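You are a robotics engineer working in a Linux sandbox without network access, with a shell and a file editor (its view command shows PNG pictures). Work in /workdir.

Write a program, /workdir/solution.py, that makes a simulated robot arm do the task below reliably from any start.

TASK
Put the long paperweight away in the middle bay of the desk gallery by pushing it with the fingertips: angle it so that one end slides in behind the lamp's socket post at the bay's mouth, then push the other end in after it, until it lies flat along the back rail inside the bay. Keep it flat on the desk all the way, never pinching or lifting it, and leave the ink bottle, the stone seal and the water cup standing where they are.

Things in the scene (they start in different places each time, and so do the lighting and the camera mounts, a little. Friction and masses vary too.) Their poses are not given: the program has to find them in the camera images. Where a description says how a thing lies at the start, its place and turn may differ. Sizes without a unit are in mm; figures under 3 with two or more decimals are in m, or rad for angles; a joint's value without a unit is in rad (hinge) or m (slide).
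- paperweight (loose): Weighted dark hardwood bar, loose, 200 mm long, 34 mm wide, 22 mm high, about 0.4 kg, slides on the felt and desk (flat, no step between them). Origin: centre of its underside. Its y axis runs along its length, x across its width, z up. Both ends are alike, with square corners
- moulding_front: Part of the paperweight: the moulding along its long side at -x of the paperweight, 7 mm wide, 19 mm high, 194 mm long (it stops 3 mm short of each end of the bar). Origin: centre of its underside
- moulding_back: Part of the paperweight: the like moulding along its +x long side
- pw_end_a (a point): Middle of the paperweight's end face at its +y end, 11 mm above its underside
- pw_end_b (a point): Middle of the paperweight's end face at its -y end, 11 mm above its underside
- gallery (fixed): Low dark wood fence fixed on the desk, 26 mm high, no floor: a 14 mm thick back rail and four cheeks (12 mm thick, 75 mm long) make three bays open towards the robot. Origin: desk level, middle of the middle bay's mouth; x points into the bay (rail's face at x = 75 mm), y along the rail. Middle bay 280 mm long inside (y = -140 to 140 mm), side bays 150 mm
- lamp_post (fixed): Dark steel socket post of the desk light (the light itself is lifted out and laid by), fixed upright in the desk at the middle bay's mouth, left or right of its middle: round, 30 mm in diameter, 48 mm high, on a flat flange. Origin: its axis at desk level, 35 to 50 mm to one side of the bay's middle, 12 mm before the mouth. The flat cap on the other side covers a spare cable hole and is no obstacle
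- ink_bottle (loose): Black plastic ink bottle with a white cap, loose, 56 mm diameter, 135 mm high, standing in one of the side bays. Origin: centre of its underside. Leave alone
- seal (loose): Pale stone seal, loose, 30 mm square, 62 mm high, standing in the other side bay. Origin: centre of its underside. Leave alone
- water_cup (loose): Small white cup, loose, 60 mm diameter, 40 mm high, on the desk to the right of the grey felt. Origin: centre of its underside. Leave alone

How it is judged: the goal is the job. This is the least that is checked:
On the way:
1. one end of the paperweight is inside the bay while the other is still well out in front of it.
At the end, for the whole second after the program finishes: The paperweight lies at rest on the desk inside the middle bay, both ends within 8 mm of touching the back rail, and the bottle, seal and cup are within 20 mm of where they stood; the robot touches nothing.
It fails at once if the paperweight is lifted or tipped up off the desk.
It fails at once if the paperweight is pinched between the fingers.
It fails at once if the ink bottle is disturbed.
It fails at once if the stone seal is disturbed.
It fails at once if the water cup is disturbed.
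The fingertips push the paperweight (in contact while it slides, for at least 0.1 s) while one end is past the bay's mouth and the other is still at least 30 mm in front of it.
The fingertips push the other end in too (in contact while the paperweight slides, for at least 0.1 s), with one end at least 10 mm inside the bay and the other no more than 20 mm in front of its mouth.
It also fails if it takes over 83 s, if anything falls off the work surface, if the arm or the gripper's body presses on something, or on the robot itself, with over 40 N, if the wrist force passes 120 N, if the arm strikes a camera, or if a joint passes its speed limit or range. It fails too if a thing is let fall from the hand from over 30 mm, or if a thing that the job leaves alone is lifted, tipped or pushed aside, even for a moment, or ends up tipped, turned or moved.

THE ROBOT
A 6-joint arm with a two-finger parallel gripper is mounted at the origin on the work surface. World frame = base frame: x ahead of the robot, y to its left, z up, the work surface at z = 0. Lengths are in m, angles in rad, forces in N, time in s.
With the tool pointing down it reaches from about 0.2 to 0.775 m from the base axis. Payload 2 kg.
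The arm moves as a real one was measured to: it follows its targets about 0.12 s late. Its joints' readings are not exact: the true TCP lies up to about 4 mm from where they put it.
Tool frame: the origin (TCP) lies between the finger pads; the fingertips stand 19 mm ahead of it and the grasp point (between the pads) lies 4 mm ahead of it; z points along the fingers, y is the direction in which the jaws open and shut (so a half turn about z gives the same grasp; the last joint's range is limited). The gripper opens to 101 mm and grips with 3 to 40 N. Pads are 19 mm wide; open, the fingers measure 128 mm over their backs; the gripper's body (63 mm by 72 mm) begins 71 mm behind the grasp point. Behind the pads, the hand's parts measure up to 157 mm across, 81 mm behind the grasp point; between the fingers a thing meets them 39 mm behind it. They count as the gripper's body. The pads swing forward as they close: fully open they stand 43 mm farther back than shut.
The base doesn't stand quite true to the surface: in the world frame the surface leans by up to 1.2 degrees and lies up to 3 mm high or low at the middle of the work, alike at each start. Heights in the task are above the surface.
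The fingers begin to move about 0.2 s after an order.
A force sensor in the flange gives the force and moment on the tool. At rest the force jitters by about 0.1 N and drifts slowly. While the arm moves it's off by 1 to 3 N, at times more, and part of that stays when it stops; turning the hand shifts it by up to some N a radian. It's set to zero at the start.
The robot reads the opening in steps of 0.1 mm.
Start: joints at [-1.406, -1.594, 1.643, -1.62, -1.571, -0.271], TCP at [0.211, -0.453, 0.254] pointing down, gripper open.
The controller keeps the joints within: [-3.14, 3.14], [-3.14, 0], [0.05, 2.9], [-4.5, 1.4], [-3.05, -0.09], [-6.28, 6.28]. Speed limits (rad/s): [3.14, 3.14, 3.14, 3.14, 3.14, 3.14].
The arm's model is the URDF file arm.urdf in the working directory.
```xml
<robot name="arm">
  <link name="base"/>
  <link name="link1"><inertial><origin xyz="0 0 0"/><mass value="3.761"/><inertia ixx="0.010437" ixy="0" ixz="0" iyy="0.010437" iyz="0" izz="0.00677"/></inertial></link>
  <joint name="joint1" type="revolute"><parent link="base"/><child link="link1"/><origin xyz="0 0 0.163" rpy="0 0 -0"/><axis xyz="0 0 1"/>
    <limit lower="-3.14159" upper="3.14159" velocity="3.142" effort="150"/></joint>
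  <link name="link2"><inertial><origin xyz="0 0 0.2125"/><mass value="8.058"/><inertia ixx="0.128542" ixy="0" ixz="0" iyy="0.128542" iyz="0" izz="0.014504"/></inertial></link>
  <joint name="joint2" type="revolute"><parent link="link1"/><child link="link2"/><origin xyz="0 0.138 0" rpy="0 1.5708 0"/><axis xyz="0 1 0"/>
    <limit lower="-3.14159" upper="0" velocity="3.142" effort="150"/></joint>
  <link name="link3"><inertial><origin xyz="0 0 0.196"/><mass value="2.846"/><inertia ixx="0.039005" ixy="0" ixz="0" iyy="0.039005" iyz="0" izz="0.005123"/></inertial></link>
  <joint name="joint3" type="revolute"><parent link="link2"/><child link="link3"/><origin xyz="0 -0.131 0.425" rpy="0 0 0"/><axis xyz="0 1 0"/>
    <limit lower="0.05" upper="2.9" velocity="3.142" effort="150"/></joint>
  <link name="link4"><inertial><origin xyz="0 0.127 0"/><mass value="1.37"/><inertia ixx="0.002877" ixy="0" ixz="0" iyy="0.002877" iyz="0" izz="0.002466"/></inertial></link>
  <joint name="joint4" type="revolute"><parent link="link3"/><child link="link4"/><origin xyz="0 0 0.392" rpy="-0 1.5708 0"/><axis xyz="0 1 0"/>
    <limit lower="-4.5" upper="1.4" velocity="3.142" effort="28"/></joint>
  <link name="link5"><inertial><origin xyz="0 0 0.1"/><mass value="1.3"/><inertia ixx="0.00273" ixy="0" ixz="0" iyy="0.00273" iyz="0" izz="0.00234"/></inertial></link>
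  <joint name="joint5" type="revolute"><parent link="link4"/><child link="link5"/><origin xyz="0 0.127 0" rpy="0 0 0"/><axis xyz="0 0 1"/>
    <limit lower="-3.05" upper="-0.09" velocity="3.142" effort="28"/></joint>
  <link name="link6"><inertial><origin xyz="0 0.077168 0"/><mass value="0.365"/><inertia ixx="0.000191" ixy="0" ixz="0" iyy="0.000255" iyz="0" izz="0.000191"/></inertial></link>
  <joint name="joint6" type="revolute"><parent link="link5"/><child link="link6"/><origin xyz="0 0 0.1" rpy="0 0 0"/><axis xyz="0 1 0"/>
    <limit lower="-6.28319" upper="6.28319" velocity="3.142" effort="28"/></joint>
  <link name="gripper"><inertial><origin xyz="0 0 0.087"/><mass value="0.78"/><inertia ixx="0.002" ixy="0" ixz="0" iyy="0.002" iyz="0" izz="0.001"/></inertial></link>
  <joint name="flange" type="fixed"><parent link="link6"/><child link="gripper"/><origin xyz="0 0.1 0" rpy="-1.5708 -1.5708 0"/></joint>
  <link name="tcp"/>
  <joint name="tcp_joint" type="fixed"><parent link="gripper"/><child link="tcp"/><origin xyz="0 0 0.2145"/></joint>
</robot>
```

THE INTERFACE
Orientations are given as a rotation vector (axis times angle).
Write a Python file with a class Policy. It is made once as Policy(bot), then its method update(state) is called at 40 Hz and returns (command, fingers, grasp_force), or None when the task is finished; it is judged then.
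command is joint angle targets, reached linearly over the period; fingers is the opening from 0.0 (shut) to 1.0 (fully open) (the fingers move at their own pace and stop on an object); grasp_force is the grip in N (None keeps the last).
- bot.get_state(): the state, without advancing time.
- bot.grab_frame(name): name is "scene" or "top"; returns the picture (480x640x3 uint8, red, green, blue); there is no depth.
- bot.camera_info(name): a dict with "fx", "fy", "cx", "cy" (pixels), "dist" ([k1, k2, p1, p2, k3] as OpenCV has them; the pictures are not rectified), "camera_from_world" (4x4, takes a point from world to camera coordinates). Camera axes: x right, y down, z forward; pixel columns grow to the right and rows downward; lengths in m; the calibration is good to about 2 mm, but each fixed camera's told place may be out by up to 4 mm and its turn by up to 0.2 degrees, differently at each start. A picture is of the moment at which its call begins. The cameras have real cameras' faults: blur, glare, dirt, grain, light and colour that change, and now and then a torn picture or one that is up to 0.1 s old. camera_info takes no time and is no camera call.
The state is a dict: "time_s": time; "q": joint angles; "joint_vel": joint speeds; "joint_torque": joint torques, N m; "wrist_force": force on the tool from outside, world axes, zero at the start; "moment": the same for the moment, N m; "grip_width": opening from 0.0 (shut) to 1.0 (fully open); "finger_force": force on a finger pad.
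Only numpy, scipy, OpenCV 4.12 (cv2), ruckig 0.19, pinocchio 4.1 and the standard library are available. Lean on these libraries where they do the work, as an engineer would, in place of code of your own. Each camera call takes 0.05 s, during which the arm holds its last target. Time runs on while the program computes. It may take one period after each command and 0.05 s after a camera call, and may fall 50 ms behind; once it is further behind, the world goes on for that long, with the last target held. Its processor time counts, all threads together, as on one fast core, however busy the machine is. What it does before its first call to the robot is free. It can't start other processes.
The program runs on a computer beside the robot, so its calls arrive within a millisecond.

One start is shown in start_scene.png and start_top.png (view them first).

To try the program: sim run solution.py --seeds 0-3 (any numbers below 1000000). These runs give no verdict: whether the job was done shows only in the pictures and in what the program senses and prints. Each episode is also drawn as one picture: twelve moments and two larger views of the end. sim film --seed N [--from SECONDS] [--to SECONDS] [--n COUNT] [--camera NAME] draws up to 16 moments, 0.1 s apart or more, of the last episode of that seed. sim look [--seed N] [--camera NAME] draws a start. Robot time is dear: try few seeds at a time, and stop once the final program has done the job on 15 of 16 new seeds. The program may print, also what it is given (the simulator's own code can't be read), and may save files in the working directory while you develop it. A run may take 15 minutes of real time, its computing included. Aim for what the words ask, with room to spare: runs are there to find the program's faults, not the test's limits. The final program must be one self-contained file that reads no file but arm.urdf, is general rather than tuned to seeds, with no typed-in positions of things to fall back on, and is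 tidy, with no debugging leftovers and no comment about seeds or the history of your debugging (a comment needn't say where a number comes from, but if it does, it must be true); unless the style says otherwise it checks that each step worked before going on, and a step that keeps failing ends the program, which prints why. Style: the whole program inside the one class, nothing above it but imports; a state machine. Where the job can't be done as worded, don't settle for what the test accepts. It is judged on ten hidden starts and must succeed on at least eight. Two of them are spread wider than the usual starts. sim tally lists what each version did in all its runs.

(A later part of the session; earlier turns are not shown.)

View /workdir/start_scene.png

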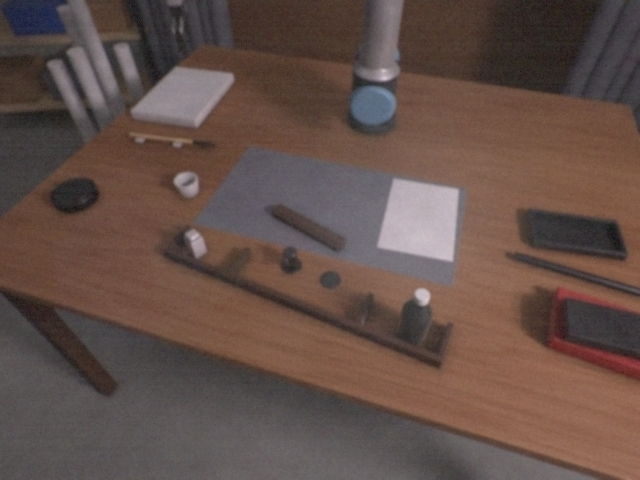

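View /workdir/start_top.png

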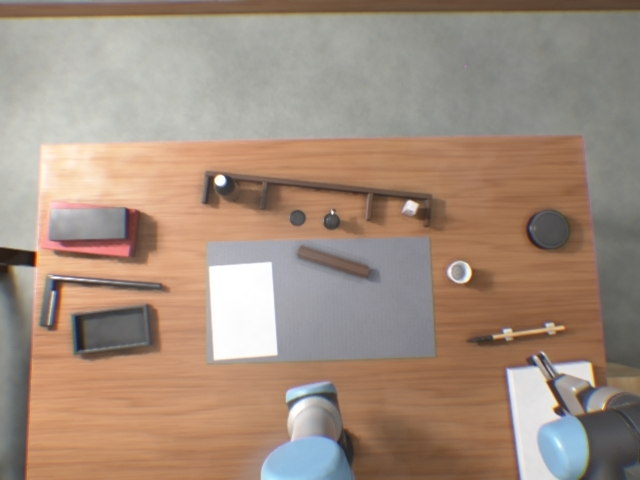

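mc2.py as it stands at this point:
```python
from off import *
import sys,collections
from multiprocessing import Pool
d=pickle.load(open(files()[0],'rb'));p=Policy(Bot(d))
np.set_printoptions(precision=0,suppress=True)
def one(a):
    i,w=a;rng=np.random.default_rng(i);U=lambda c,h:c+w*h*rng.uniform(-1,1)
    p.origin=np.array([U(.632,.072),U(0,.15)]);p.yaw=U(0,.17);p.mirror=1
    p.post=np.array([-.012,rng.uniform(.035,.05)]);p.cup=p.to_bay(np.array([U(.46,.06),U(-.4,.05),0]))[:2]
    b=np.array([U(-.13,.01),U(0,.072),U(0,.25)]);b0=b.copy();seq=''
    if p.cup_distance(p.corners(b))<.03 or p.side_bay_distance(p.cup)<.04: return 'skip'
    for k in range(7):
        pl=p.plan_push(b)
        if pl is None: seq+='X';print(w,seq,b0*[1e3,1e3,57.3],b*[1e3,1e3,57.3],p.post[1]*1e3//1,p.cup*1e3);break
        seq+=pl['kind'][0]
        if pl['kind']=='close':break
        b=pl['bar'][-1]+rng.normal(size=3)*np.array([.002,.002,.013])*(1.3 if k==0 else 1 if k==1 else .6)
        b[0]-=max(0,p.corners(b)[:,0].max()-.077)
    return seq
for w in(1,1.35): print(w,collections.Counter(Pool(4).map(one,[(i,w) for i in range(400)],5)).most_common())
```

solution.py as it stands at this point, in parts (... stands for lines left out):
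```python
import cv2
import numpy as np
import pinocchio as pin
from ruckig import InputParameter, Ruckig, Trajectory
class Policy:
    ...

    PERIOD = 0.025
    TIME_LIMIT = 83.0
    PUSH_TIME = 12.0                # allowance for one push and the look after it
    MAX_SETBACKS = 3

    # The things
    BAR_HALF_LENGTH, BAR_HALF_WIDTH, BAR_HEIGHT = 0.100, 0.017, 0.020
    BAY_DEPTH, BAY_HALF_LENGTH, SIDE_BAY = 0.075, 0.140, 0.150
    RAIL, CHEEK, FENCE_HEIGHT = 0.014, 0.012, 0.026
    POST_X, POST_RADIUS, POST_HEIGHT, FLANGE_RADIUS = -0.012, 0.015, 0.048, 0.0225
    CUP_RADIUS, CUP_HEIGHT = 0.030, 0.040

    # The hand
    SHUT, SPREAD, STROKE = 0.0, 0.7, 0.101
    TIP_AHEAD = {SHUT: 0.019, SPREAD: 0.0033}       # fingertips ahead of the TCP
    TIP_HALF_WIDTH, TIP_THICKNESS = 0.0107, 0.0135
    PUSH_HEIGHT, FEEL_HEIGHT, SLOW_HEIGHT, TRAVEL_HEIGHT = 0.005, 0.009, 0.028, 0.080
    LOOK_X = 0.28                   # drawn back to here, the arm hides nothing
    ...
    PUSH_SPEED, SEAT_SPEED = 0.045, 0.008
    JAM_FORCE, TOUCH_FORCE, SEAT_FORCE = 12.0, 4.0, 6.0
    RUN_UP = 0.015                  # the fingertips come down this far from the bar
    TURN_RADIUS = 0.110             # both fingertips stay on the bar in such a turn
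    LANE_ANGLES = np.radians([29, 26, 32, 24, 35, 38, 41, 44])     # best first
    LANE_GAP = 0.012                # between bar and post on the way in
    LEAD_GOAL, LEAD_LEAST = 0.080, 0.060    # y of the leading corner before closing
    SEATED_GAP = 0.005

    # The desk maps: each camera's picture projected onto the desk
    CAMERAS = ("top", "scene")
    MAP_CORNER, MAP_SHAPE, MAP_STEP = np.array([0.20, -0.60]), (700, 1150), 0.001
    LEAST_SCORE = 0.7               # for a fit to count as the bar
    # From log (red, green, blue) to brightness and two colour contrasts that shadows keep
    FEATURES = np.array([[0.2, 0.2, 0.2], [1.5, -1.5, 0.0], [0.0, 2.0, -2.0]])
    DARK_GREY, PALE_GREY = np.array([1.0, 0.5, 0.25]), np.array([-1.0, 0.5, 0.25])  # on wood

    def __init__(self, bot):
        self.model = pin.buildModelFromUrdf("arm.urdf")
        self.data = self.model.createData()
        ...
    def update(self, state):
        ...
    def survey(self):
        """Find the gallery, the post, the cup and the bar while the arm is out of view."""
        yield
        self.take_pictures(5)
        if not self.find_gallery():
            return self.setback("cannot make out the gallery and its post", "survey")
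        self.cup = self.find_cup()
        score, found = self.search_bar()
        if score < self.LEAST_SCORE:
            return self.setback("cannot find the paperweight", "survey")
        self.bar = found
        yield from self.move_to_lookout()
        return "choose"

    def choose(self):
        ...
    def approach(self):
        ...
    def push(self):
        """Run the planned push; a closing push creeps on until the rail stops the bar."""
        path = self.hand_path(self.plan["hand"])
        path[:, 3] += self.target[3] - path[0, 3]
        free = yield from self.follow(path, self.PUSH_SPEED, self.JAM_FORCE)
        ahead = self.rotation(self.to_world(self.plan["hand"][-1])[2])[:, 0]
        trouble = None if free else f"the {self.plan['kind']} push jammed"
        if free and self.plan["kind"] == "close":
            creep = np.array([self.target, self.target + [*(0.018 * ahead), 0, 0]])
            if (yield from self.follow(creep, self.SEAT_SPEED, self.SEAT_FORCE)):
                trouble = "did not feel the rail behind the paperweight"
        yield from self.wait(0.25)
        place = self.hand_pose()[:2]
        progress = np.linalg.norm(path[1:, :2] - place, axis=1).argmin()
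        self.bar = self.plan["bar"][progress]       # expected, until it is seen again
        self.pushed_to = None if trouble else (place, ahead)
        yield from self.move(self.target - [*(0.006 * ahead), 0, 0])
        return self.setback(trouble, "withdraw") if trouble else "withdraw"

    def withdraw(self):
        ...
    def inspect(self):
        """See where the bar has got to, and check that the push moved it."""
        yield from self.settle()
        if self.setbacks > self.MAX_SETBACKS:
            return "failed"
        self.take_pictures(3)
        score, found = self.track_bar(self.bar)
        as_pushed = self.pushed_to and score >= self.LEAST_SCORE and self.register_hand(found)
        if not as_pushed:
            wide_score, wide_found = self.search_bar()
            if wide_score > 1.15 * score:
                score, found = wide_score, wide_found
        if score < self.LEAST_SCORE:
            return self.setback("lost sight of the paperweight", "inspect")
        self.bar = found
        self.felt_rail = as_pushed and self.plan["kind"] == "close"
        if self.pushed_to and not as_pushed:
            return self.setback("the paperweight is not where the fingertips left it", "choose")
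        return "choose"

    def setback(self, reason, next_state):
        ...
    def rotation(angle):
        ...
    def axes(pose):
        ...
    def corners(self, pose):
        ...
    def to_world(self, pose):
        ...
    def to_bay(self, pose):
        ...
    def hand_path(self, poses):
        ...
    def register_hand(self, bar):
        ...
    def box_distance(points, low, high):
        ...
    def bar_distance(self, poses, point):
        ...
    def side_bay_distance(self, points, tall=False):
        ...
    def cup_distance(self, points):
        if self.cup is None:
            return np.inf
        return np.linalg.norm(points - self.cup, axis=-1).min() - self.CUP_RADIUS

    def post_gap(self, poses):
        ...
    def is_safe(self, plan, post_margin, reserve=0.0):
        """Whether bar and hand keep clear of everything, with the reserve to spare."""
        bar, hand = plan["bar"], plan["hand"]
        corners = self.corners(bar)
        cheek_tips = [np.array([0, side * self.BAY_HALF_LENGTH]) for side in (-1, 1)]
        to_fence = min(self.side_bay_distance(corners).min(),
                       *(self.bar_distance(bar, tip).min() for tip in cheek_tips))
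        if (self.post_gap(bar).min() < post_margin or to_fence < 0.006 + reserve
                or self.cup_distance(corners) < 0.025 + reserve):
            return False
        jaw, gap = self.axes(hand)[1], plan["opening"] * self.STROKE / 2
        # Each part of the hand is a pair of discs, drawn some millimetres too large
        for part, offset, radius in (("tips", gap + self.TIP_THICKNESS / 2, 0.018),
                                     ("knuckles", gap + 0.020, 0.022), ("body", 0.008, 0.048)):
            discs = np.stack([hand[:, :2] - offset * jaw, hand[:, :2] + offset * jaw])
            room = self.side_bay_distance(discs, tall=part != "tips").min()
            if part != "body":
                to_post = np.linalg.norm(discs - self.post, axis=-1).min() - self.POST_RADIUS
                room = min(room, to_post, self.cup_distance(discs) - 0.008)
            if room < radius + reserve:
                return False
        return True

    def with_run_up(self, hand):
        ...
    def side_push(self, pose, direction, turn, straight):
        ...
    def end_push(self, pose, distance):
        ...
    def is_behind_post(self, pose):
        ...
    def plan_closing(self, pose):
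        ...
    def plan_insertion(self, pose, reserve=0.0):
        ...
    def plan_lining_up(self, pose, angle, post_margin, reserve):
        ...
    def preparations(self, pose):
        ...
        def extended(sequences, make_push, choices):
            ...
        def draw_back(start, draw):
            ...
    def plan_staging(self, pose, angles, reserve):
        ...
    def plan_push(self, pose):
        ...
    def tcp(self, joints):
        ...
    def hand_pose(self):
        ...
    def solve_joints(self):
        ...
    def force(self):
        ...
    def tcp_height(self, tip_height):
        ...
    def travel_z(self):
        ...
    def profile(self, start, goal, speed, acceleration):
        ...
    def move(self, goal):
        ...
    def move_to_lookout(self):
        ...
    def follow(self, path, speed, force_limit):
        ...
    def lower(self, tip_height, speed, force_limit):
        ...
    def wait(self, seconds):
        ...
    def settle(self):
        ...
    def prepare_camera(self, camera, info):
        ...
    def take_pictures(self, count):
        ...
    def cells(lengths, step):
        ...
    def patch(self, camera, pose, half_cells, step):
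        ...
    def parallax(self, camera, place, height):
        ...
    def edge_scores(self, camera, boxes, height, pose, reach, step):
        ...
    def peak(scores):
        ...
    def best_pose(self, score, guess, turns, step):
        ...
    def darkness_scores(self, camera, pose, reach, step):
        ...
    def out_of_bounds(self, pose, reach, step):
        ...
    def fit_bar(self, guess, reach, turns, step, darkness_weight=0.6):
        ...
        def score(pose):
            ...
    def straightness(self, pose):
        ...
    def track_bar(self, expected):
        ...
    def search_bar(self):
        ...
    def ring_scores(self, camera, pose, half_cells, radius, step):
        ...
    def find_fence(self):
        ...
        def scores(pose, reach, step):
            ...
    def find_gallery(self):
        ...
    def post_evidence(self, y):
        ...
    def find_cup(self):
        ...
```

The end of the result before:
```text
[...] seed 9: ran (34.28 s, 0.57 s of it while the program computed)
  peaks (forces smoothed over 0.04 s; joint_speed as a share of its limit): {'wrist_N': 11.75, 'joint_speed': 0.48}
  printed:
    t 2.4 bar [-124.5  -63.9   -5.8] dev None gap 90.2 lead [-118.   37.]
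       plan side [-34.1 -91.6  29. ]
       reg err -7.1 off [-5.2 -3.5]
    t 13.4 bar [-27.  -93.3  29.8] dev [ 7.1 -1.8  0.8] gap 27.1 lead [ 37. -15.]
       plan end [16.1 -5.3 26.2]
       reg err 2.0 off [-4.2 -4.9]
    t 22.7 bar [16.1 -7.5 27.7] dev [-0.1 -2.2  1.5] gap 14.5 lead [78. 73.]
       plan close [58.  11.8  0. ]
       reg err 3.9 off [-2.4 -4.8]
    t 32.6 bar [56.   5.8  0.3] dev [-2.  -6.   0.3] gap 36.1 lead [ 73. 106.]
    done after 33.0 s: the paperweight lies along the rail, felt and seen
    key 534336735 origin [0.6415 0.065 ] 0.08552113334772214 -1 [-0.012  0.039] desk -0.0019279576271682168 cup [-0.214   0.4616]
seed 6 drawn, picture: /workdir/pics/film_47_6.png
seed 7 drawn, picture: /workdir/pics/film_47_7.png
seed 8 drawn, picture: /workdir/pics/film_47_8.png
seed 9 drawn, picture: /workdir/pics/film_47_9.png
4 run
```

```bash
cd /workdir; python - <<'E'
s=open('solution.py').read()
def rep(a,b,n=1):
    global s
    assert s.count(a)==n,a
    s=s.replace(a,b)
rep('''        self.cup = self.find_cup()
''','''        self.cup = self.find_cup()
        if self.cup is None:
            return self.setback("cannot find the water cup", "survey")
''')
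rep('''        if self.cup is None:
            return np.inf
''','')
rep('''                or self.cup_distance(corners) < 0.025 + reserve):''','''                or corners[..., 0].max() > self.BAY_DEPTH + 0.004
                or self.cup_distance(corners) < 0.025 + reserve):''')
rep('''"""Whether bar and hand keep clear of everything, with the reserve to spare."""''','''"""Whether bar and hand keep their distances, with the reserve to spare."""''')
rep("path[:, 3] += self.target[3] - path[0, 3]\n","path[:, 3] += self.target[3] - path[0, 3]   # keep the half turn of the approach\n")
rep("two colour contrasts that shadows keep","two contrasts that shadows hardly change")
rep("    BAR_HALF_LENGTH, BAR_HALF_WIDTH, BAR_HEIGHT = 0.100, 0.017, 0.020\n","    BAR_HALF_LENGTH, BAR_HALF_WIDTH = 0.100, 0.017\n    BAR_HEIGHT = 0.020              # of its outline: between the mouldings and the top\n")
rep("self.felt_rail = as_pushed and","self.felt_rail = bool(as_pushed) and")
open('solution.py','w').write(s)
E
sed -n '400,$p' solution.py; OMP_NUM_THREADS=1 python mc2.py | grep '\[(' ; sim run solution.py --seeds 2000-2003
```

```text
    def plan_lining_up(self, pose, angle, post_margin, reserve):
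        """Turn the bar to the given angle and push it across into the lane."""
        turned = self.side_push(pose, 1, angle - pose[2], 0)["bar"][-1]
        gap = ((turned[:2] - self.post) @ self.axes(turned)[0]
               - self.BAR_HALF_WIDTH - self.POST_RADIUS)
        if gap > self.LANE_GAP + 0.005:
            return None
        plan = self.side_push(pose, 1, angle - pose[2], max(self.LANE_GAP - gap, 0))
        usable = (self.is_safe(plan, min(post_margin, self.post_gap(pose) - 0.001), reserve)
                  and self.plan_insertion(plan["bar"][-1], reserve))
        return plan if usable else None

    def preparations(self, pose):
        """Safe push sequences that may come before lining up, the simplest first.

        The bar can be shifted along its length and drawn back from the gallery; where the
        fingertips cannot get behind it, a short shift makes room for them.
        """
        margin = min(0.010, self.post_gap(pose) - 0.002)
        distances = [side * d for d in np.arange(0.02, 0.25, 0.015) for side in (-1, 1)]
        draws = [(0.25, 0), (0, 0.03), (0.5, 0), (0.25, 0.03), (0, 0.06), (0.75, 0)]

        def extended(sequences, make_push, choices):
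            for pushes in sequences:
                for choice in choices:
                    push = make_push(pushes[-1]["bar"][-1] if pushes else pose, choice)
                    if self.is_safe(push, margin):
                        yield pushes + [push]

        def draw_back(start, draw):
            return self.side_push(start, -1, *draw)

        yield from extended([[]], self.end_push, distances)
        for first in ([[]], extended([[]], self.end_push, (0.04, 0.08, -0.04))):
            drawn = list(extended(first, draw_back, draws))
            yield from drawn
            yield from extended(drawn, self.end_push, distances)

    def plan_staging(self, pose, angles, reserve):
        """The next push towards a lane, with a reserve for the errors of those to come."""
        for angle in angles:
            if plan := self.plan_lining_up(pose, angle, 0.009, reserve):
                return plan
        for pushes in self.preparations(pose):
            prepared = pushes[-1]["bar"][-1]
            if any(self.plan_lining_up(prepared, angle, 0.012 + reserve, reserve + 0.002)
                   for angle in angles):
                return pushes[0]
        return None

    def plan_push(self, pose):
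        """The push to make now: its kind, the opening, and the bar's and hand's paths."""
        return (self.plan_closing(pose) or self.plan_insertion(pose)
                or self.plan_staging(pose, self.LANE_ANGLES[:4], 0.006)
                or self.plan_staging(pose, self.LANE_ANGLES, 0.0))

    # ------------------------------------------------------------------ motion

    def tcp(self, joints):
        pin.framesForwardKinematics(self.model, self.data, joints)
        return self.data.oMf[self.tcp_frame]

    def hand_pose(self):
        """The TCP's (x, y, z, yaw) by the joints' readings."""
        tcp = self.tcp(np.array(self.sensed["q"]))
        return np.array([*tcp.translation, np.arctan2(tcp.rotation[1, 0], tcp.rotation[0, 0])])

    def solve_joints(self):
        """Joint angles that put the tool, pointing down, at the target."""
        wanted = pin.rpy.rpyToMatrix(np.pi, 0.0, self.target[3])
        for _ in range(10):
            tcp = self.tcp(self.joints)
            error = np.r_[self.target[:3] - tcp.translation, pin.log3(wanted @ tcp.rotation.T)]
            if np.abs(error).max() < 1e-6:
                break
            jacobian = pin.computeFrameJacobian(self.model, self.data, self.joints,
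                                                self.tcp_frame, pin.LOCAL_WORLD_ALIGNED)
            self.joints = self.joints + np.linalg.solve(jacobian, error)
        return self.joints

    def force(self):
        return np.array(self.sensed["wrist_force"]) - self.resting_force

    def tcp_height(self, tip_height):
        return (self.desk_z or 0.0) + tip_height + self.TIP_AHEAD[self.opening]

    def travel_z(self):
        return self.TRAVEL_HEIGHT + self.TIP_AHEAD[self.SHUT]

    def profile(self, start, goal, speed, acceleration):
        """Jerk-limited positions from start to goal, one for each period."""
        request = InputParameter(len(start))
        request.current_position, request.target_position = list(start), list(goal)
        request.max_velocity, request.max_acceleration = speed, acceleration
        request.max_jerk = [10 * a for a in acceleration]
        trajectory = Trajectory(len(start))
        Ruckig(len(start)).calculate(request, trajectory)
        for step in range(1, int(trajectory.duration / self.PERIOD) + 2):
            yield np.array(trajectory.at_time(min(step * self.PERIOD, trajectory.duration))[0])

    def move(self, goal):
        """A straight move through free space."""
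        start, change = self.target, np.array(goal) - self.target
        length = max(np.linalg.norm(change * [1, 1, 1, 0.25]), 1e-6)
        for done in self.profile([0.0], [length], [0.40], [1.2]):
            self.target = start + change * done / length
            yield

    def move_to_lookout(self):
        y = np.clip(self.target[1], -0.15, 0.15)
        yield from self.move([self.LOOK_X, y, self.travel_z(), self.target[3]])

    def follow(self, path, speed, force_limit):
        """Follow a path; if the force limit is met, stop there and return False."""
        lengths = np.r_[0, np.cumsum(np.linalg.norm(np.diff(path[:, :3], axis=0), axis=1))]
        for done in self.profile([0.0], [lengths[-1]], [speed], [0.3]):
            if np.linalg.norm(self.force()) > force_limit:
                self.target = np.array([*self.hand_pose()[:3], self.target[3]])
                return False
            self.target = np.array([np.interp(done[0], lengths, column) for column in path.T])
            yield
        return True

    def lower(self, tip_height, speed, force_limit):
        goal = [*self.target[:2], self.tcp_height(tip_height), self.target[3]]
        return (yield from self.follow(np.array([self.target, goal]), speed, force_limit))

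    def wait(self, seconds):
        for _ in range(round(seconds / self.PERIOD)):
            yield

    def settle(self):
        """Let the arm catch up with its target, and take the force then as zero."""
        yield from self.wait(0.15)
        forces = []
        for _ in range(4):
            yield
            forces.append(self.sensed["wrist_force"])
        self.resting_force = np.mean(forces, axis=0)

    # ------------------------------------------------------------------ vision

    def prepare_camera(self, camera, info):
        """Work out which pixel shows each cell of the desk map."""
        pose = np.array(info["camera_from_world"])
        self.eye[camera] = -pose[:3, :3].T @ pose[:3, 3]
        intrinsics = np.array([[info["fx"], 0, info["cx"]], [0, info["fy"], info["cy"]], [0, 0, 1]])
        camera_from_cell = np.c_[pose[:3, 1] * self.MAP_STEP, pose[:3, 0] * self.MAP_STEP,
                                 pose[:3, :2] @ self.MAP_CORNER + pose[:3, 3]]
        self.lookup[camera] = cv2.initUndistortRectifyMap(
            intrinsics, np.array(info["dist"]), np.linalg.inv(camera_from_cell), np.eye(3),
            self.MAP_SHAPE[::-1], cv2.CV_32FC1)

    def take_pictures(self, count):
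        """Renew the desk maps; leaving out each pixel's extremes rejects a torn picture."""
        for camera in self.CAMERAS:
            frames = np.sort([self.bot.grab_frame(camera) for _ in range(count)], axis=0)
            picture = frames[1:-1].mean(axis=0, dtype=np.float32)
            features = cv2.transform(cv2.log(picture + 0.25 * float(picture.mean())),
                                     self.FEATURES)
            self.maps[camera] = cv2.remap(features, *self.lookup[camera], cv2.INTER_CUBIC,
                                          borderMode=cv2.BORDER_REPLICATE)

    @staticmethod
    def cells(lengths, step):
        return np.round(np.array(lengths) / step).astype(int)

    def patch(self, camera, pose, half_cells, step):
        """The desk map around a world pose: rows run along its x axis, columns along y."""
        axes = self.rotation(pose[2]) * step
        first = pose[:2] + self.shift[camera] - axes @ half_cells - self.MAP_CORNER
        matrix = np.c_[axes[::-1, ::-1], first[::-1]] / self.MAP_STEP
        size = tuple(int(2 * n + 1) for n in half_cells[::-1])
        return cv2.warpAffine(self.maps[camera], matrix, size, borderMode=cv2.BORDER_REPLICATE,
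                              flags=cv2.INTER_LINEAR | cv2.WARP_INVERSE_MAP)

    def parallax(self, camera, place, height):
        """How far from its foot something of this height shows in the desk map."""
        eye = self.eye[camera]
        return (place - eye[:2]) * height / (eye[2] - height)

    def edge_scores(self, camera, boxes, height, pose, reach, step):
        """Mean edge strength on the boxes' outlines, for every shift of the pose in reach.

        Boxes are (low corner, high corner) in the pose's frame. Returns one map per side.
        """
        reach = self.cells(reach, step)
        half = reach + np.ceil((np.abs(boxes).max(axis=(0, 1)) + 0.030) / step).astype(int)
        patch = self.patch(camera, pose, half, step)
        turn, run = self.rotation(pose[2]), int(0.030 / step) | 1
        gap = max(round(0.002 / step), 1)
        scores = []
        for axis in (0, 1):
            smooth = cv2.blur(patch, (run, 1) if axis == 0 else (1, run))
            change = np.roll(smooth, gap, axis) - np.roll(smooth, -gap, axis)
            strength = cv2.sqrt(cv2.transform(change * change, np.ones((1, 3))))
            sums = cv2.integral(cv2.log(1 + strength / 0.05))
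            for box in np.array(boxes):
                for side, outward in ((0, -1), (1, 1)):
                    ends = box.copy()
                    ends[:, axis] = box[side, axis]
                    lean = turn.T @ self.parallax(camera, pose[:2] + turn @ ends.mean(0), height)
                    if lean[axis] * outward > 0:    # the top edge makes the outline here
                        ends += lean
                    ends[:, 1 - axis] += [0.004, -0.004]
                    (r0, c0), (r1, c1) = self.cells(ends, step) + half - reach + [[0], [1]]
                    rows, columns = 2 * reach + 1
                    total = sum(sign * sums[r:r + rows, c:c + columns] for sign, r, c in
                                ((1, r1, c1), (-1, r0, c1), (-1, r1, c0), (1, r0, c0)))
                    scores.append(total / ((r1 - r0) * (c1 - c0)))
        return np.array(scores)

    @staticmethod
    def peak(scores):
        """The best cell of a score map, counted from its middle."""
        return np.unravel_index(scores.argmax(), scores.shape) - np.array(scores.shape) // 2

    def best_pose(self, score, guess, turns, step):
        """The pose, and its score, that does best among turns and shifts of the guess."""
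        best = (-np.inf, None)
        for turn in turns:
            pose = guess + [0, 0, turn]
            scores = score(pose)
            pose[:2] += self.rotation(pose[2]) @ self.peak(scores) * step
            best = max(best, (scores.max(), pose), key=lambda result: result[0])
        return best

    def darkness_scores(self, camera, pose, reach, step):
        """How much of a bar-sized area is darker than the desk, for every shift in reach."""
        border = int(0.105 / step)
        middle = pose + [*self.parallax(camera, pose[:2], self.BAR_HEIGHT / 2), 0]
        brightness = self.patch(camera, middle, self.cells(reach, step) + border, step)[..., 0]
        darkness = cv2.morphologyEx(cv2.blur(brightness, (3, 3)), cv2.MORPH_BLACKHAT,
                                    np.ones((int(0.075 / step) | 1, 1), np.uint8))
        inside = cv2.blur(np.tanh(darkness / 0.15), (int(0.190 / step) | 1, int(0.024 / step) | 1))
        return inside[border:-border, border:-border]

    def out_of_bounds(self, pose, reach, step):
        """For every shift in reach, whether the bar cannot be there.

        It cannot lie in the rail or a side bay, and it starts in front of the mouth.
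        """
        cells = self.cells(reach, step)
        shifts = (np.moveaxis(np.indices(2 * cells + 1), 0, -1) - cells) * step
        shifts = shifts @ self.rotation(pose[2] - self.yaw).T * [1, self.mirror]
        deepest = 0.0 if self.bar is None else self.BAY_DEPTH
        out, slack = False, 0.003
        for corner in self.corners(self.to_bay(pose)):
            x, y = np.moveaxis(corner + shifts, -1, 0)
            beside = np.abs(y) > self.BAY_HALF_LENGTH + slack
            out = out | (x > np.where(beside, 0.0, deepest) + slack)
        return out

    def fit_bar(self, guess, reach, turns, step, darkness_weight=0.6):
        """The score and world pose at which both cameras best see a dark bar's outline."""
        half = np.array([self.BAR_HALF_WIDTH, self.BAR_HALF_LENGTH])
        weights = np.array([0.3, 0.3, 0.2, 0.2])    # long sides, ends

        def score(pose):
            total = 0.0
            for camera, share in zip(self.CAMERAS, (0.65, 0.35)):
                edges = self.edge_scores(camera, [(-half, half)], self.BAR_HEIGHT,
                                         pose, reach, step)
                darkness = self.darkness_scores(camera, pose, reach, step)
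                total += share * (np.tensordot(weights, edges, 1) + darkness_weight * darkness)
            return np.where(self.out_of_bounds(pose, reach, step), 0, total)

        return self.best_pose(score, guess, np.radians(turns), step)

    def straightness(self, pose):
        """How well the bar's edges, mouldings and shadow all run along the pose's y axis."""
        total = 0.0
        for camera in self.CAMERAS:
            middle = pose + [*self.parallax(camera, pose[:2], self.BAR_HEIGHT / 2), 0]
            patch = self.patch(camera, middle, np.array([26, 88]), 0.001)
            total += np.sum(np.tanh((patch[3:] - patch[:-3]) / 0.2).mean(axis=1) ** 2)
        return total

    def track_bar(self, expected):
        """The score and bay-frame pose of the bar near where it is expected."""
        score, rough = self.fit_bar(self.to_world(expected), (0.024, 0.030),
                                    np.arange(-12, 13), 0.002)
        turned = max((rough + [0, 0, turn] for turn in np.radians(np.arange(-16, 17) / 4)),
                     key=self.straightness)
        _, pose = self.fit_bar(turned, (0.006, 0.006), [0], 0.001, darkness_weight=0.0)
        return score, self.to_bay(pose)

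    def search_bar(self):
        """The score and bay-frame pose of the bar anywhere in or before the middle bay."""
        before_bay = self.to_world(np.array([-0.100, 0.0, 0.0]))
        _, rough = self.fit_bar(before_bay, (0.170, 0.200), np.arange(-50, 51, 2), 0.003)
        return self.track_bar(self.to_bay(rough))

    def ring_scores(self, camera, pose, half_cells, radius, step):
        """How each feature differs just outside a circle from just inside, at each cell."""
        span = int((radius + 0.008) / step)
        distance = np.hypot(*np.mgrid[-span:span + 1, -span:span + 1]) * step - radius
        outside, inside = (np.exp(-((distance - at) / 0.002) ** 2) for at in (0.003, -0.003))
        kernel = outside / outside.sum() - inside / inside.sum()
        patch = self.patch(camera, pose, np.add(half_cells, span), step)
        return cv2.filter2D(patch, -1, kernel)[span:-span, span:-span]

    def find_fence(self):
        """The gallery's world pose from its rail and cheeks: a good turn, a rough place."""
        inner = self.BAY_HALF_LENGTH
        outer = inner + self.CHEEK + self.SIDE_BAY
        boxes = [((self.BAY_DEPTH, -outer - self.CHEEK),
                  (self.BAY_DEPTH + self.RAIL, outer + self.CHEEK))]
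        boxes += [((0, y), (self.BAY_DEPTH, y + self.CHEEK))
                  for y in (inner, outer, -inner - self.CHEEK, -outer - self.CHEEK)]
        long_sides = np.r_[4, 4, np.zeros(10), np.ones(8)]

        def scores(pose, reach, step):
            return [np.tensordot(long_sides, self.edge_scores(
                camera, boxes, self.FENCE_HEIGHT, pose, reach, step), 1) for camera in self.CAMERAS]

        ahead_of_robot = np.array([0.600, 0.0, 0.0])
        _, rough = self.best_pose(lambda pose: sum(scores(pose, (0.170, 0.250), 0.004)),
                                  ahead_of_robot, np.radians(np.arange(-24, 25, 1.5)), 0.004)
        return max((rough + [0, 0, turn] for turn in np.radians(np.arange(-7, 8) * 0.2)),
                   key=lambda pose: sum(s.max() for s in scores(pose, (0.015, 0.015), 0.0015)))

    def find_gallery(self):
        """Set up the bay frame; the post's flange and the cap lie either side of its middle."""
        self.shift = {camera: np.zeros(2) for camera in self.CAMERAS}
        pose = self.find_fence()
        self.yaw = pose[2]
        turn = self.rotation(self.yaw)
        pose[:2] += turn @ [self.POST_X, 0]
        step, reach, spans = 0.001, 24, np.arange(32, 54)
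        pairs = {}
        for camera in self.CAMERAS:
            discs = self.ring_scores(camera, pose, (reach, reach + spans[-1]),
                                     self.FLANGE_RADIUS, step) @ self.DARK_GREY
            left, right = ([discs[:, spans[-1] + side * span:][:, :2 * reach + 1]
                            for span in spans] for side in (1, -1))
            pairs[camera] = np.add(left, right) / 2
        index = sum(pair.max(axis=(1, 2)) for pair in pairs.values()).argmax()
        if max(pair[index].max() for pair in pairs.values()) < 0.12:
            return False

        # Each camera is a little out: work in the frame between those that see the discs
        middles = {camera: pose[:2] + turn @ self.peak(pair[index]) * step
                   for camera, pair in pairs.items() if pair[index].max() > 0.04}
        middle = np.mean(list(middles.values()), axis=0)
        self.shift.update({camera: seen - middle for camera, seen in middles.items()})
        self.origin = middle - turn @ [self.POST_X, 0]
        self.post = np.array([self.POST_X, spans[index] * step])
        leftness = self.post_evidence(self.post[1]) - self.post_evidence(-self.post[1])
        self.mirror = 1 if leftness > 0 else -1
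        return abs(leftness) > 0.02 and np.abs(list(self.shift.values())).max() < 0.012

    def post_evidence(self, y):
        """Signs of a post on the disc at this y: its top seen aslant, its relief from above."""
        foot = self.origin + self.rotation(self.yaw) @ [self.POST_X, y]
        top = foot + self.parallax("scene", foot, self.POST_HEIGHT)
        rings = self.ring_scores("scene", np.array([*top, 0.0]), (3, 3), self.POST_RADIUS, 0.001)
        disc = self.patch("top", np.array([*foot, 0.0]), np.array([12, 12]), 0.001)
        return (rings @ self.DARK_GREY).max() + disc[..., 0].std()

    def find_cup(self):
        """The cup's place in the bay frame: the best pale rim on the robot's right."""
        right_side, half, step = np.array([0.480, -0.420, 0.0]), np.array([90, 90]), 0.002
        best, cup = 0.12, None
        for camera in self.CAMERAS:
            rings = self.ring_scores(camera, right_side, half, self.CUP_RADIUS, step)
            paleness = rings @ self.PALE_GREY
            if paleness.max() > best:
                best, eye = paleness.max(), self.eye[camera]
                rim = right_side[:2] + self.peak(paleness) * step
                foot = rim - (rim - eye[:2]) * self.CUP_HEIGHT / eye[2]
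                cup = self.to_bay(np.array([*foot, 0.0]))[:2]
        return cup
1 [('esec', 286), ('sec', 63), ('sesec', 34), ('ssec', 12), ('essec', 3), ('X', 1), ('skip', 1)]
1.35 [('esec', 202), ('sec', 95), ('sesec', 64), ('ssec', 20), ('skip', 11), ('X', 3), ('sssec', 1), ('ssesec', 1), ('esX', 1), ('eX', 1), ('esssec', 1)]
seed 2000: ran (43.17 s, 0.62 s of it while the program computed)
  peaks (forces smoothed over 0.04 s; joint_speed as a share of its limit): {'wrist_N': 11.6, 'joint_speed': 0.54}
  printed:
    done after 41.9 s: the paperweight lies along the rail, felt and seen
seed 2001: ran (34.43 s, 0.68 s of it while the program computed)
  peaks (forces smoothed over 0.04 s; joint_speed as a share of its limit): {'wrist_N': 11.86, 'joint_speed': 0.5}
  printed:
    done after 33.1 s: the paperweight lies along the rail, felt and seen
seed 2002: ran (44.62 s, 0.69 s of it while the program computed)
  peaks (forces smoothed over 0.04 s; joint_speed as a share of its limit): {'wrist_N': 12.42, 'joint_speed': 0.52}
  printed:
    done after 43.3 s: the paperweight lies along the rail, felt and seen
seed 2003: ran (42.48 s, 0.65 s of it while the program computed)
  peaks (forces smoothed over 0.04 s; joint_speed as a share of its limit): {'wrist_N': 9.55, 'joint_speed': 0.52}
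  printed:
    done after 41.2 s: the paperweight lies along the rail, felt and seen
seed 2000 drawn, picture: /workdir/pics/film_51_2000.png
seed 2001 drawn, picture: /workdir/pics/film_51_2001.png
seed 2002 drawn, picture: /workdir/pics/film_51_2002.png
seed 2003 drawn, picture: /workdir/pics/film_51_2003.png
4 run
```

```bash
cd /workdir; sim film --seed 2001 --from 10 --to 31 --n 16 --camera scene; sim run solution.py --seeds 2004-2009 | grep -v drawn
```

View /workdir/pics/film_51_2002.png

```text
picture: /workdir/pics/part_0_2001.png
seed 2004: ran (43.73 s, 1.0 s of it while the program computed)
  peaks (forces smoothed over 0.04 s; joint_speed as a share of its limit): {'wrist_N': 11.55, 'joint_speed': 0.5}
  printed:
    done after 42.4 s: the paperweight lies along the rail, felt and seen
seed 2005: ran (41.78 s, 0.88 s of it while the program computed)
  peaks (forces smoothed over 0.04 s; joint_speed as a share of its limit): {'wrist_N': 10.27, 'joint_speed': 0.5}
  printed:
    done after 40.5 s: the paperweight lies along the rail, felt and seen
seed 2006: ran (43.58 s, 0.63 s of it while the program computed)
  peaks (forces smoothed over 0.04 s; joint_speed as a share of its limit): {'wrist_N': 11.25, 'joint_speed': 0.5}
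  printed:
    done after 42.3 s: the paperweight lies along the rail, felt and seen
seed 2007: ran (42.97 s, 0.89 s of it while the program computed)
  peaks (forces smoothed over 0.04 s; joint_speed as a share of its limit): {'wrist_N': 9.07, 'joint_speed': 0.53}
  printed:
    done after 41.7 s: the paperweight lies along the rail, felt and seen
seed 2008: ran (42.38 s, 0.55 s of it while the program computed)
  peaks (forces smoothed over 0.04 s; joint_speed as a share of its limit): {'wrist_N': 11.78, 'joint_speed': 0.57}
  printed:
    done after 41.1 s: the paperweight lies along the rail, felt and seen
seed 2009: ran (44.38 s, 0.43 s of it while the program computed)
  peaks (forces smoothed over 0.04 s; joint_speed as a share of its limit): {'wrist_N': 9.55, 'joint_speed': 0.53}
  printed:
    done after 43.1 s: the paperweight lies along the rail, felt and seen
6 run
```

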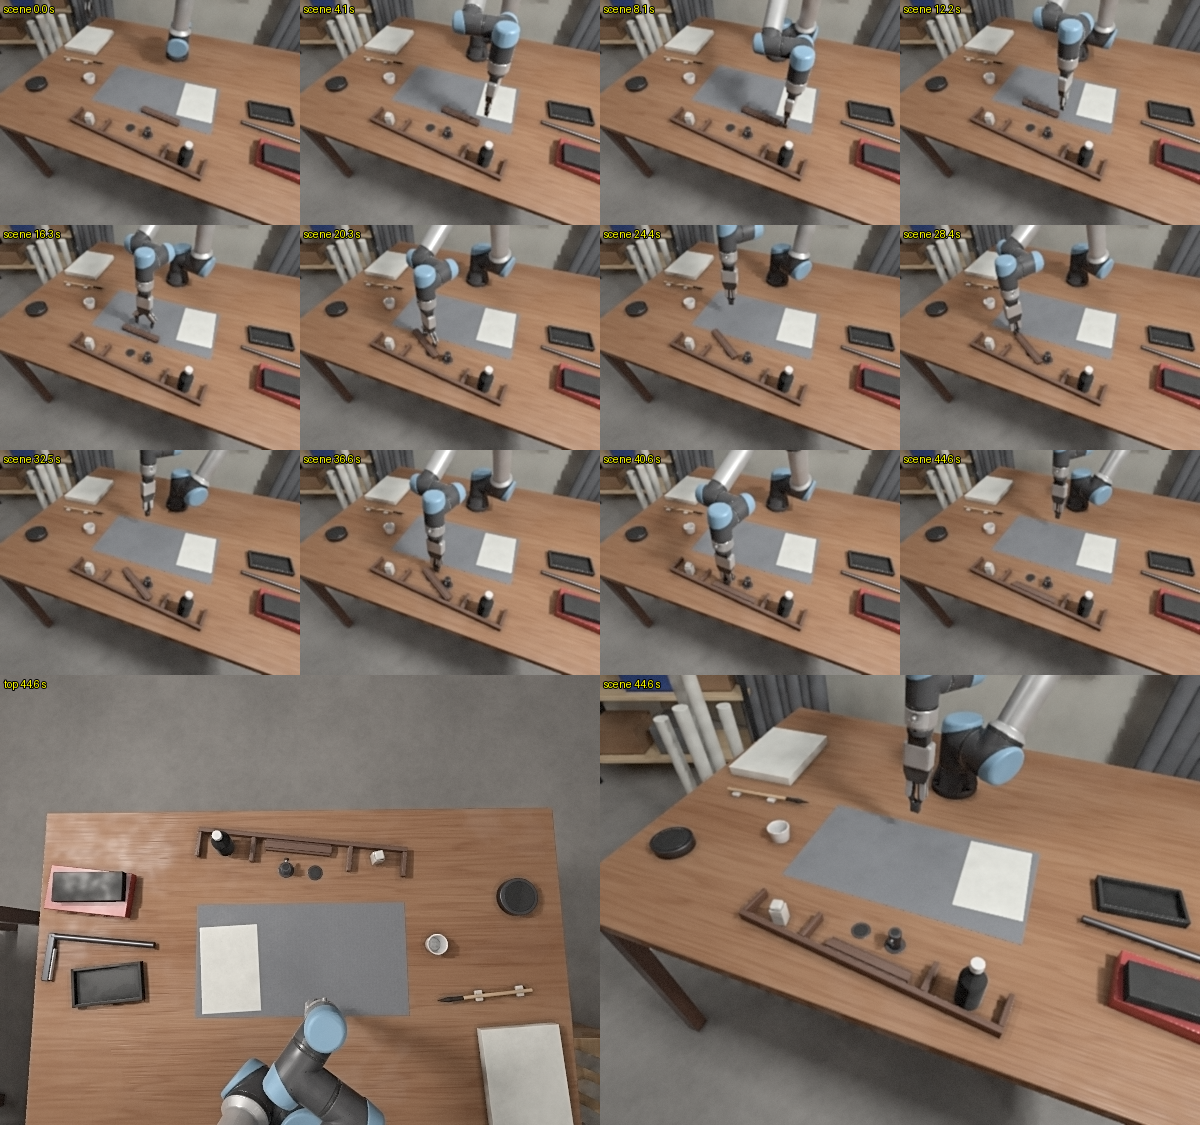

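```bash
cd /workdir; sim run solution.py --seeds 2010-2015 | grep -v drawn; sim tally; python - <<'E'
import cv2,glob,numpy as np
o=[]
for s in range(2000,2016):
    im=cv2.imread(glob.glob(f'pics/film_*_{s}.png')[0])[800:930,150:450]
    im=cv2.resize(im,None,fx=2.2,fy=2.2,interpolation=cv2.INTER_CUBIC);cv2.putText(im,str(s),(5,20),0,.7,(255,255,255),2);o.append(im)
o+=[0*o[0]]*2
cv2.imwrite('ends.png',np.vstack([np.hstack(o[i:i+3]) for i in range(0,18,3)]))
E
```

View /workdir/ends.png

View /workdir/pics/part_0_2001.png

```text
seed 2010: ran (43.28 s, 0.58 s of it while the program computed)
  peaks (forces smoothed over 0.04 s; joint_speed as a share of its limit): {'wrist_N': 12.65, 'joint_speed': 0.5}
  printed:
    done after 42.0 s: the paperweight lies along the rail, felt and seen
seed 2011: ran (40.87 s, 0.49 s of it while the program computed)
  peaks (forces smoothed over 0.04 s; joint_speed as a share of its limit): {'wrist_N': 12.66, 'joint_speed': 0.51}
  printed:
    done after 39.6 s: the paperweight lies along the rail, felt and seen
seed 2012: ran (34.67 s, 0.72 s of it while the program computed)
  peaks (forces smoothed over 0.04 s; joint_speed as a share of its limit): {'wrist_N': 10.11, 'joint_speed': 0.53}
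  printed:
    done after 33.4 s: the paperweight lies along the rail, felt and seen
seed 2013: ran (42.96 s, 0.71 s of it while the program computed)
  peaks (forces smoothed over 0.04 s; joint_speed as a share of its limit): {'wrist_N': 10.2, 'joint_speed': 0.54}
  printed:
    done after 41.7 s: the paperweight lies along the rail, felt and seen
seed 2014: ran (44.66 s, 0.58 s of it while the program computed)
  peaks (forces smoothed over 0.04 s; joint_speed as a share of its limit): {'wrist_N': 9.18, 'joint_speed': 0.46}
  printed:
    done after 43.4 s: the paperweight lies along the rail, felt and seen
seed 2015: ran (43.74 s, 0.59 s of it while the program computed)
  peaks (forces smoothed over 0.04 s; joint_speed as a share of its limit): {'wrist_N': 11.05, 'joint_speed': 0.49}
  printed:
    done after 42.4 s: the paperweight lies along the rail, felt and seen
6 run
version 1, grab.py: 36 runs, on seeds 0-11,100-123; peak wrist force 0 N, highest fall 0 mm, largest shift of a thing to be left alone 0 mm
version 2, probe.py: 1 runs, on seeds 0; peak wrist force 26 N, highest fall 0 mm, largest shift of a thing to be left alone 5 mm
version 3, dev.py: 2 runs, on seeds 0-1; peak wrist force 13 N, highest fall 0 mm, largest shift of a thing to be left alone 0 mm
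version 4, dev.py: 4 runs, on seeds 2-5; peak wrist force 13 N, highest fall 0 mm, largest shift of a thing to be left alone 0 mm
version 5, dev.py: 4 runs, on seeds 6-9; peak wrist force 13 N, highest fall 0 mm, largest shift of a thing to be left alone 0 mm
version 6, solution.py as it stands: 16 runs, on seeds 2000-2015; peak wrist force 13 N, highest fall 0 mm, largest shift of a thing to be left alone 0 mm
```

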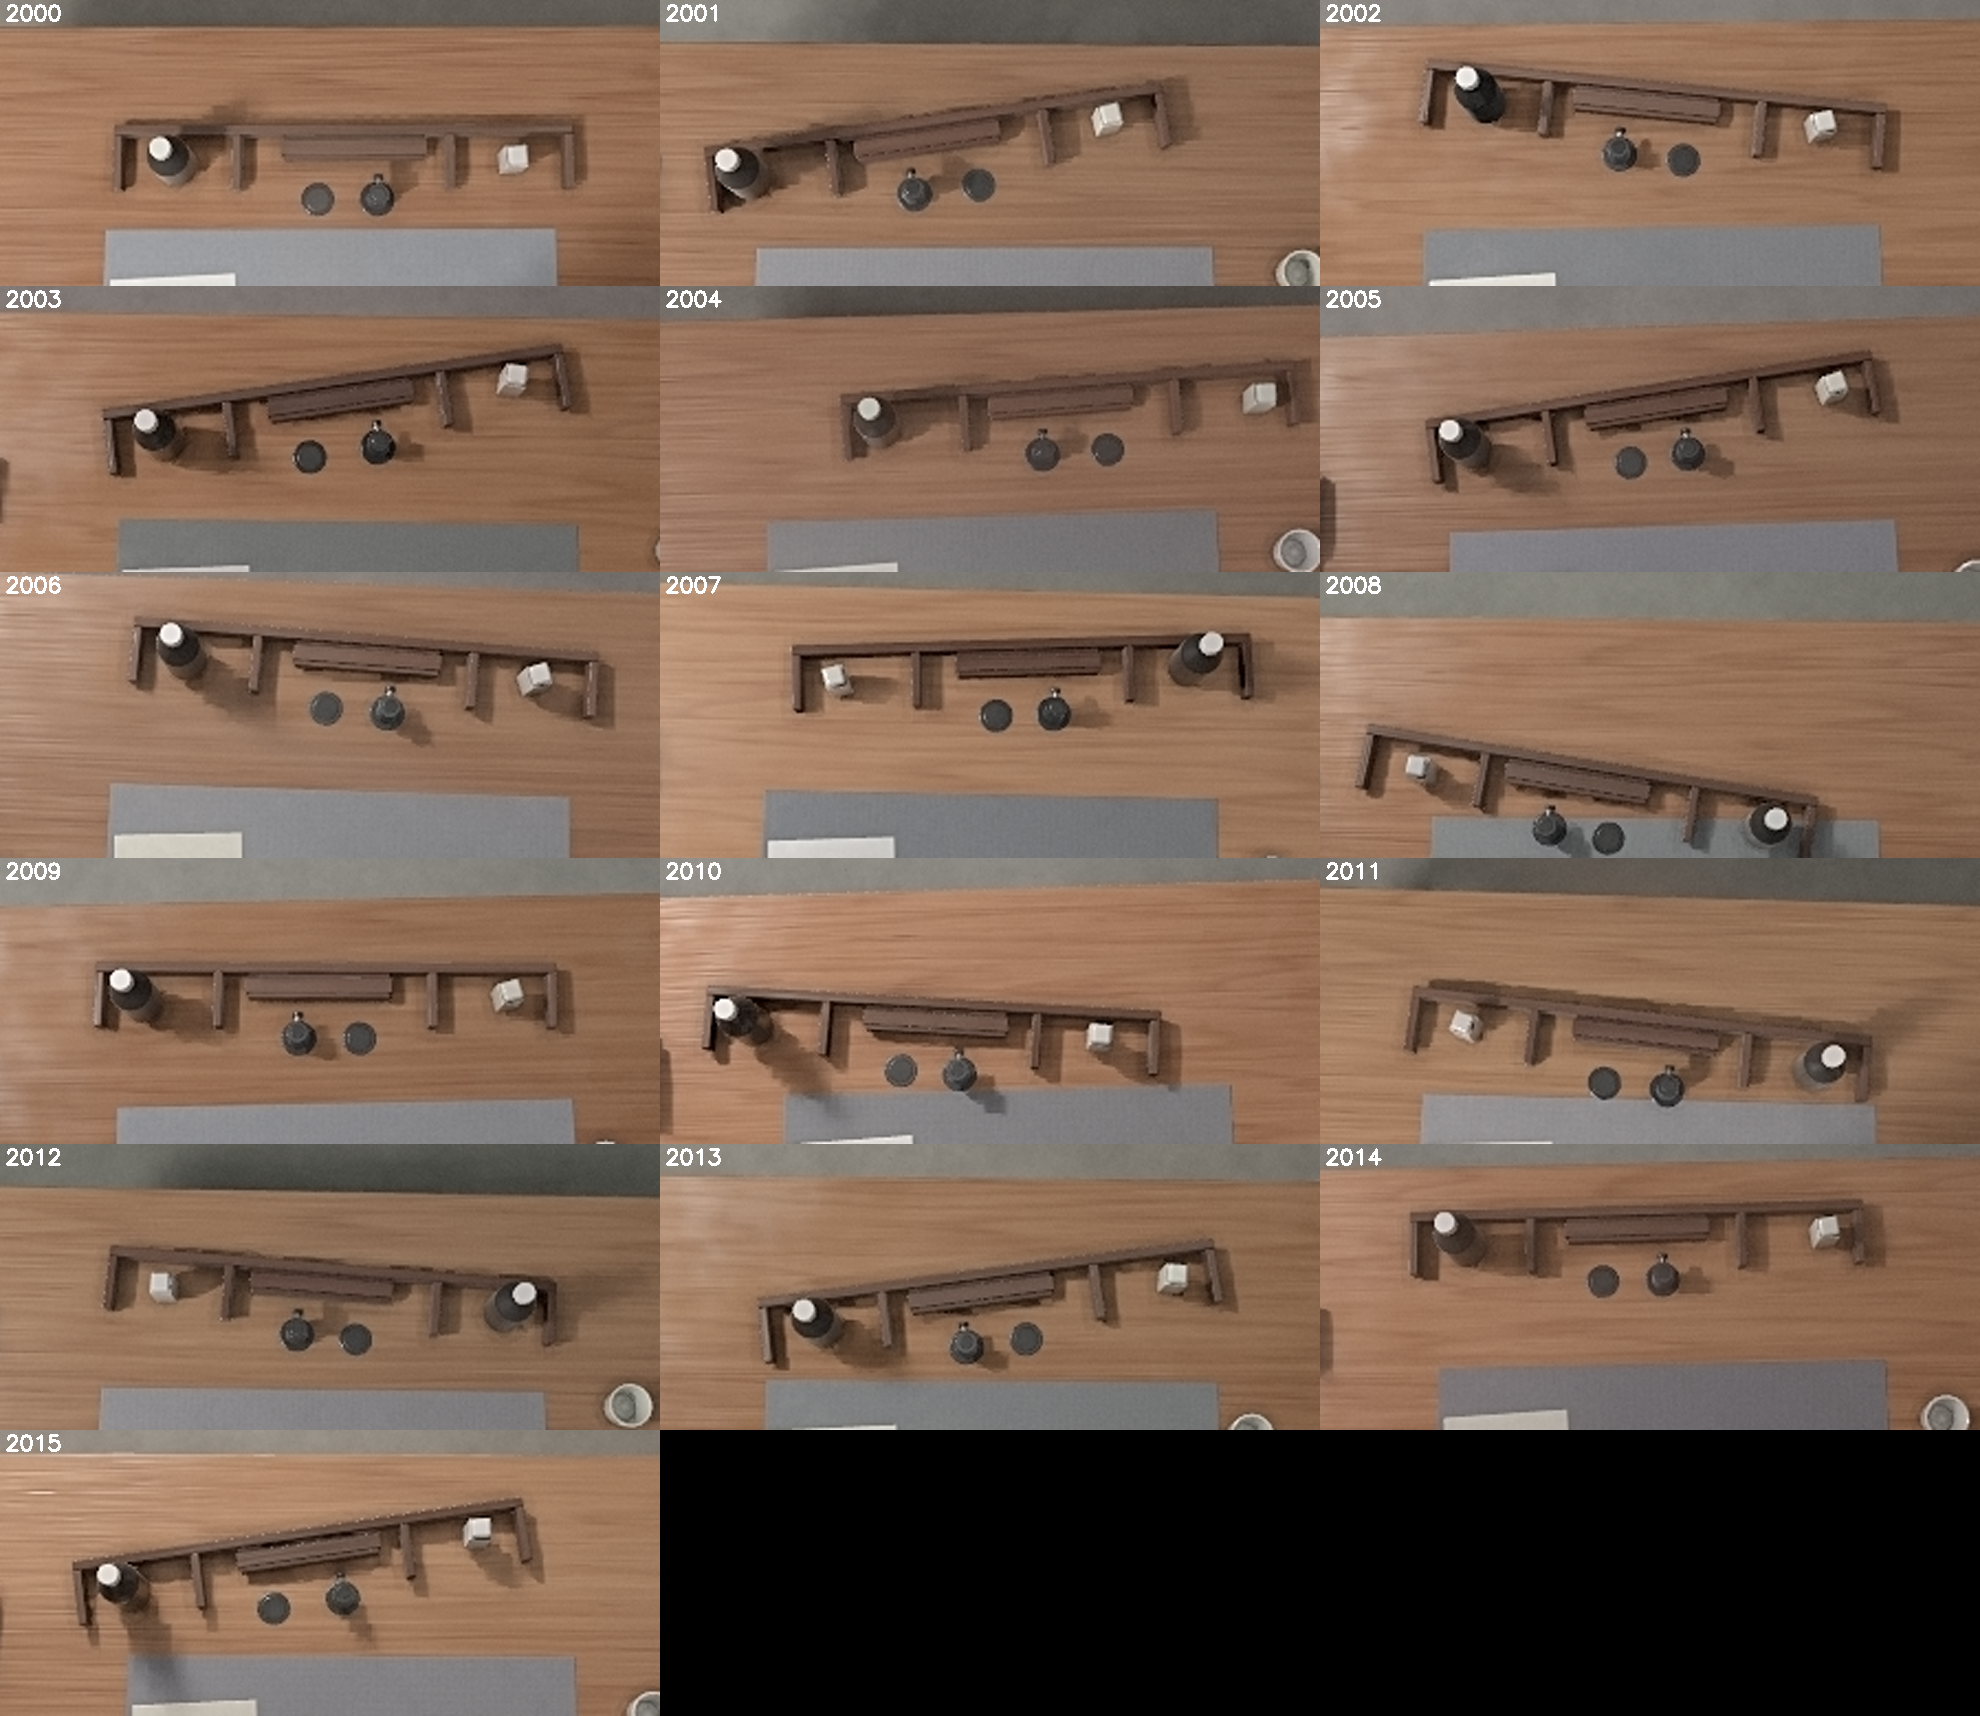

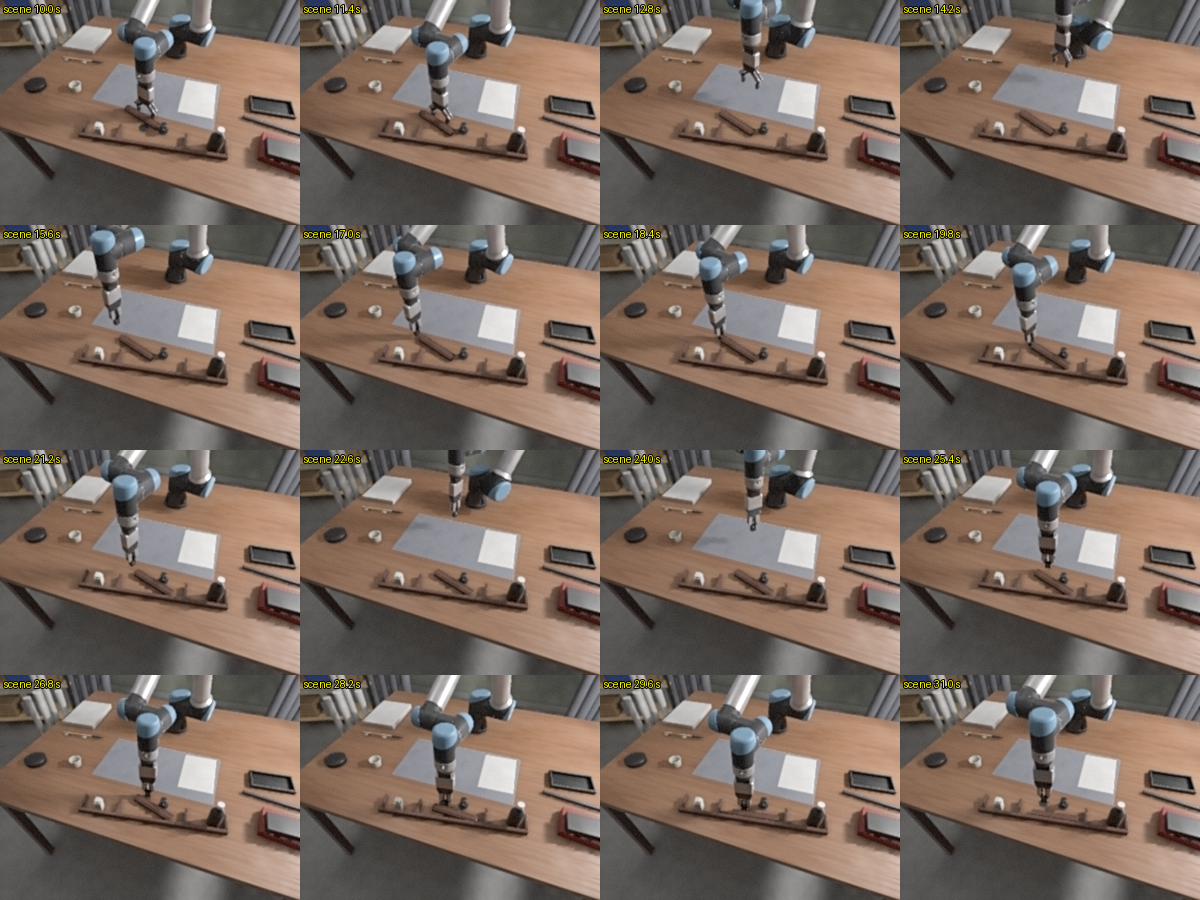

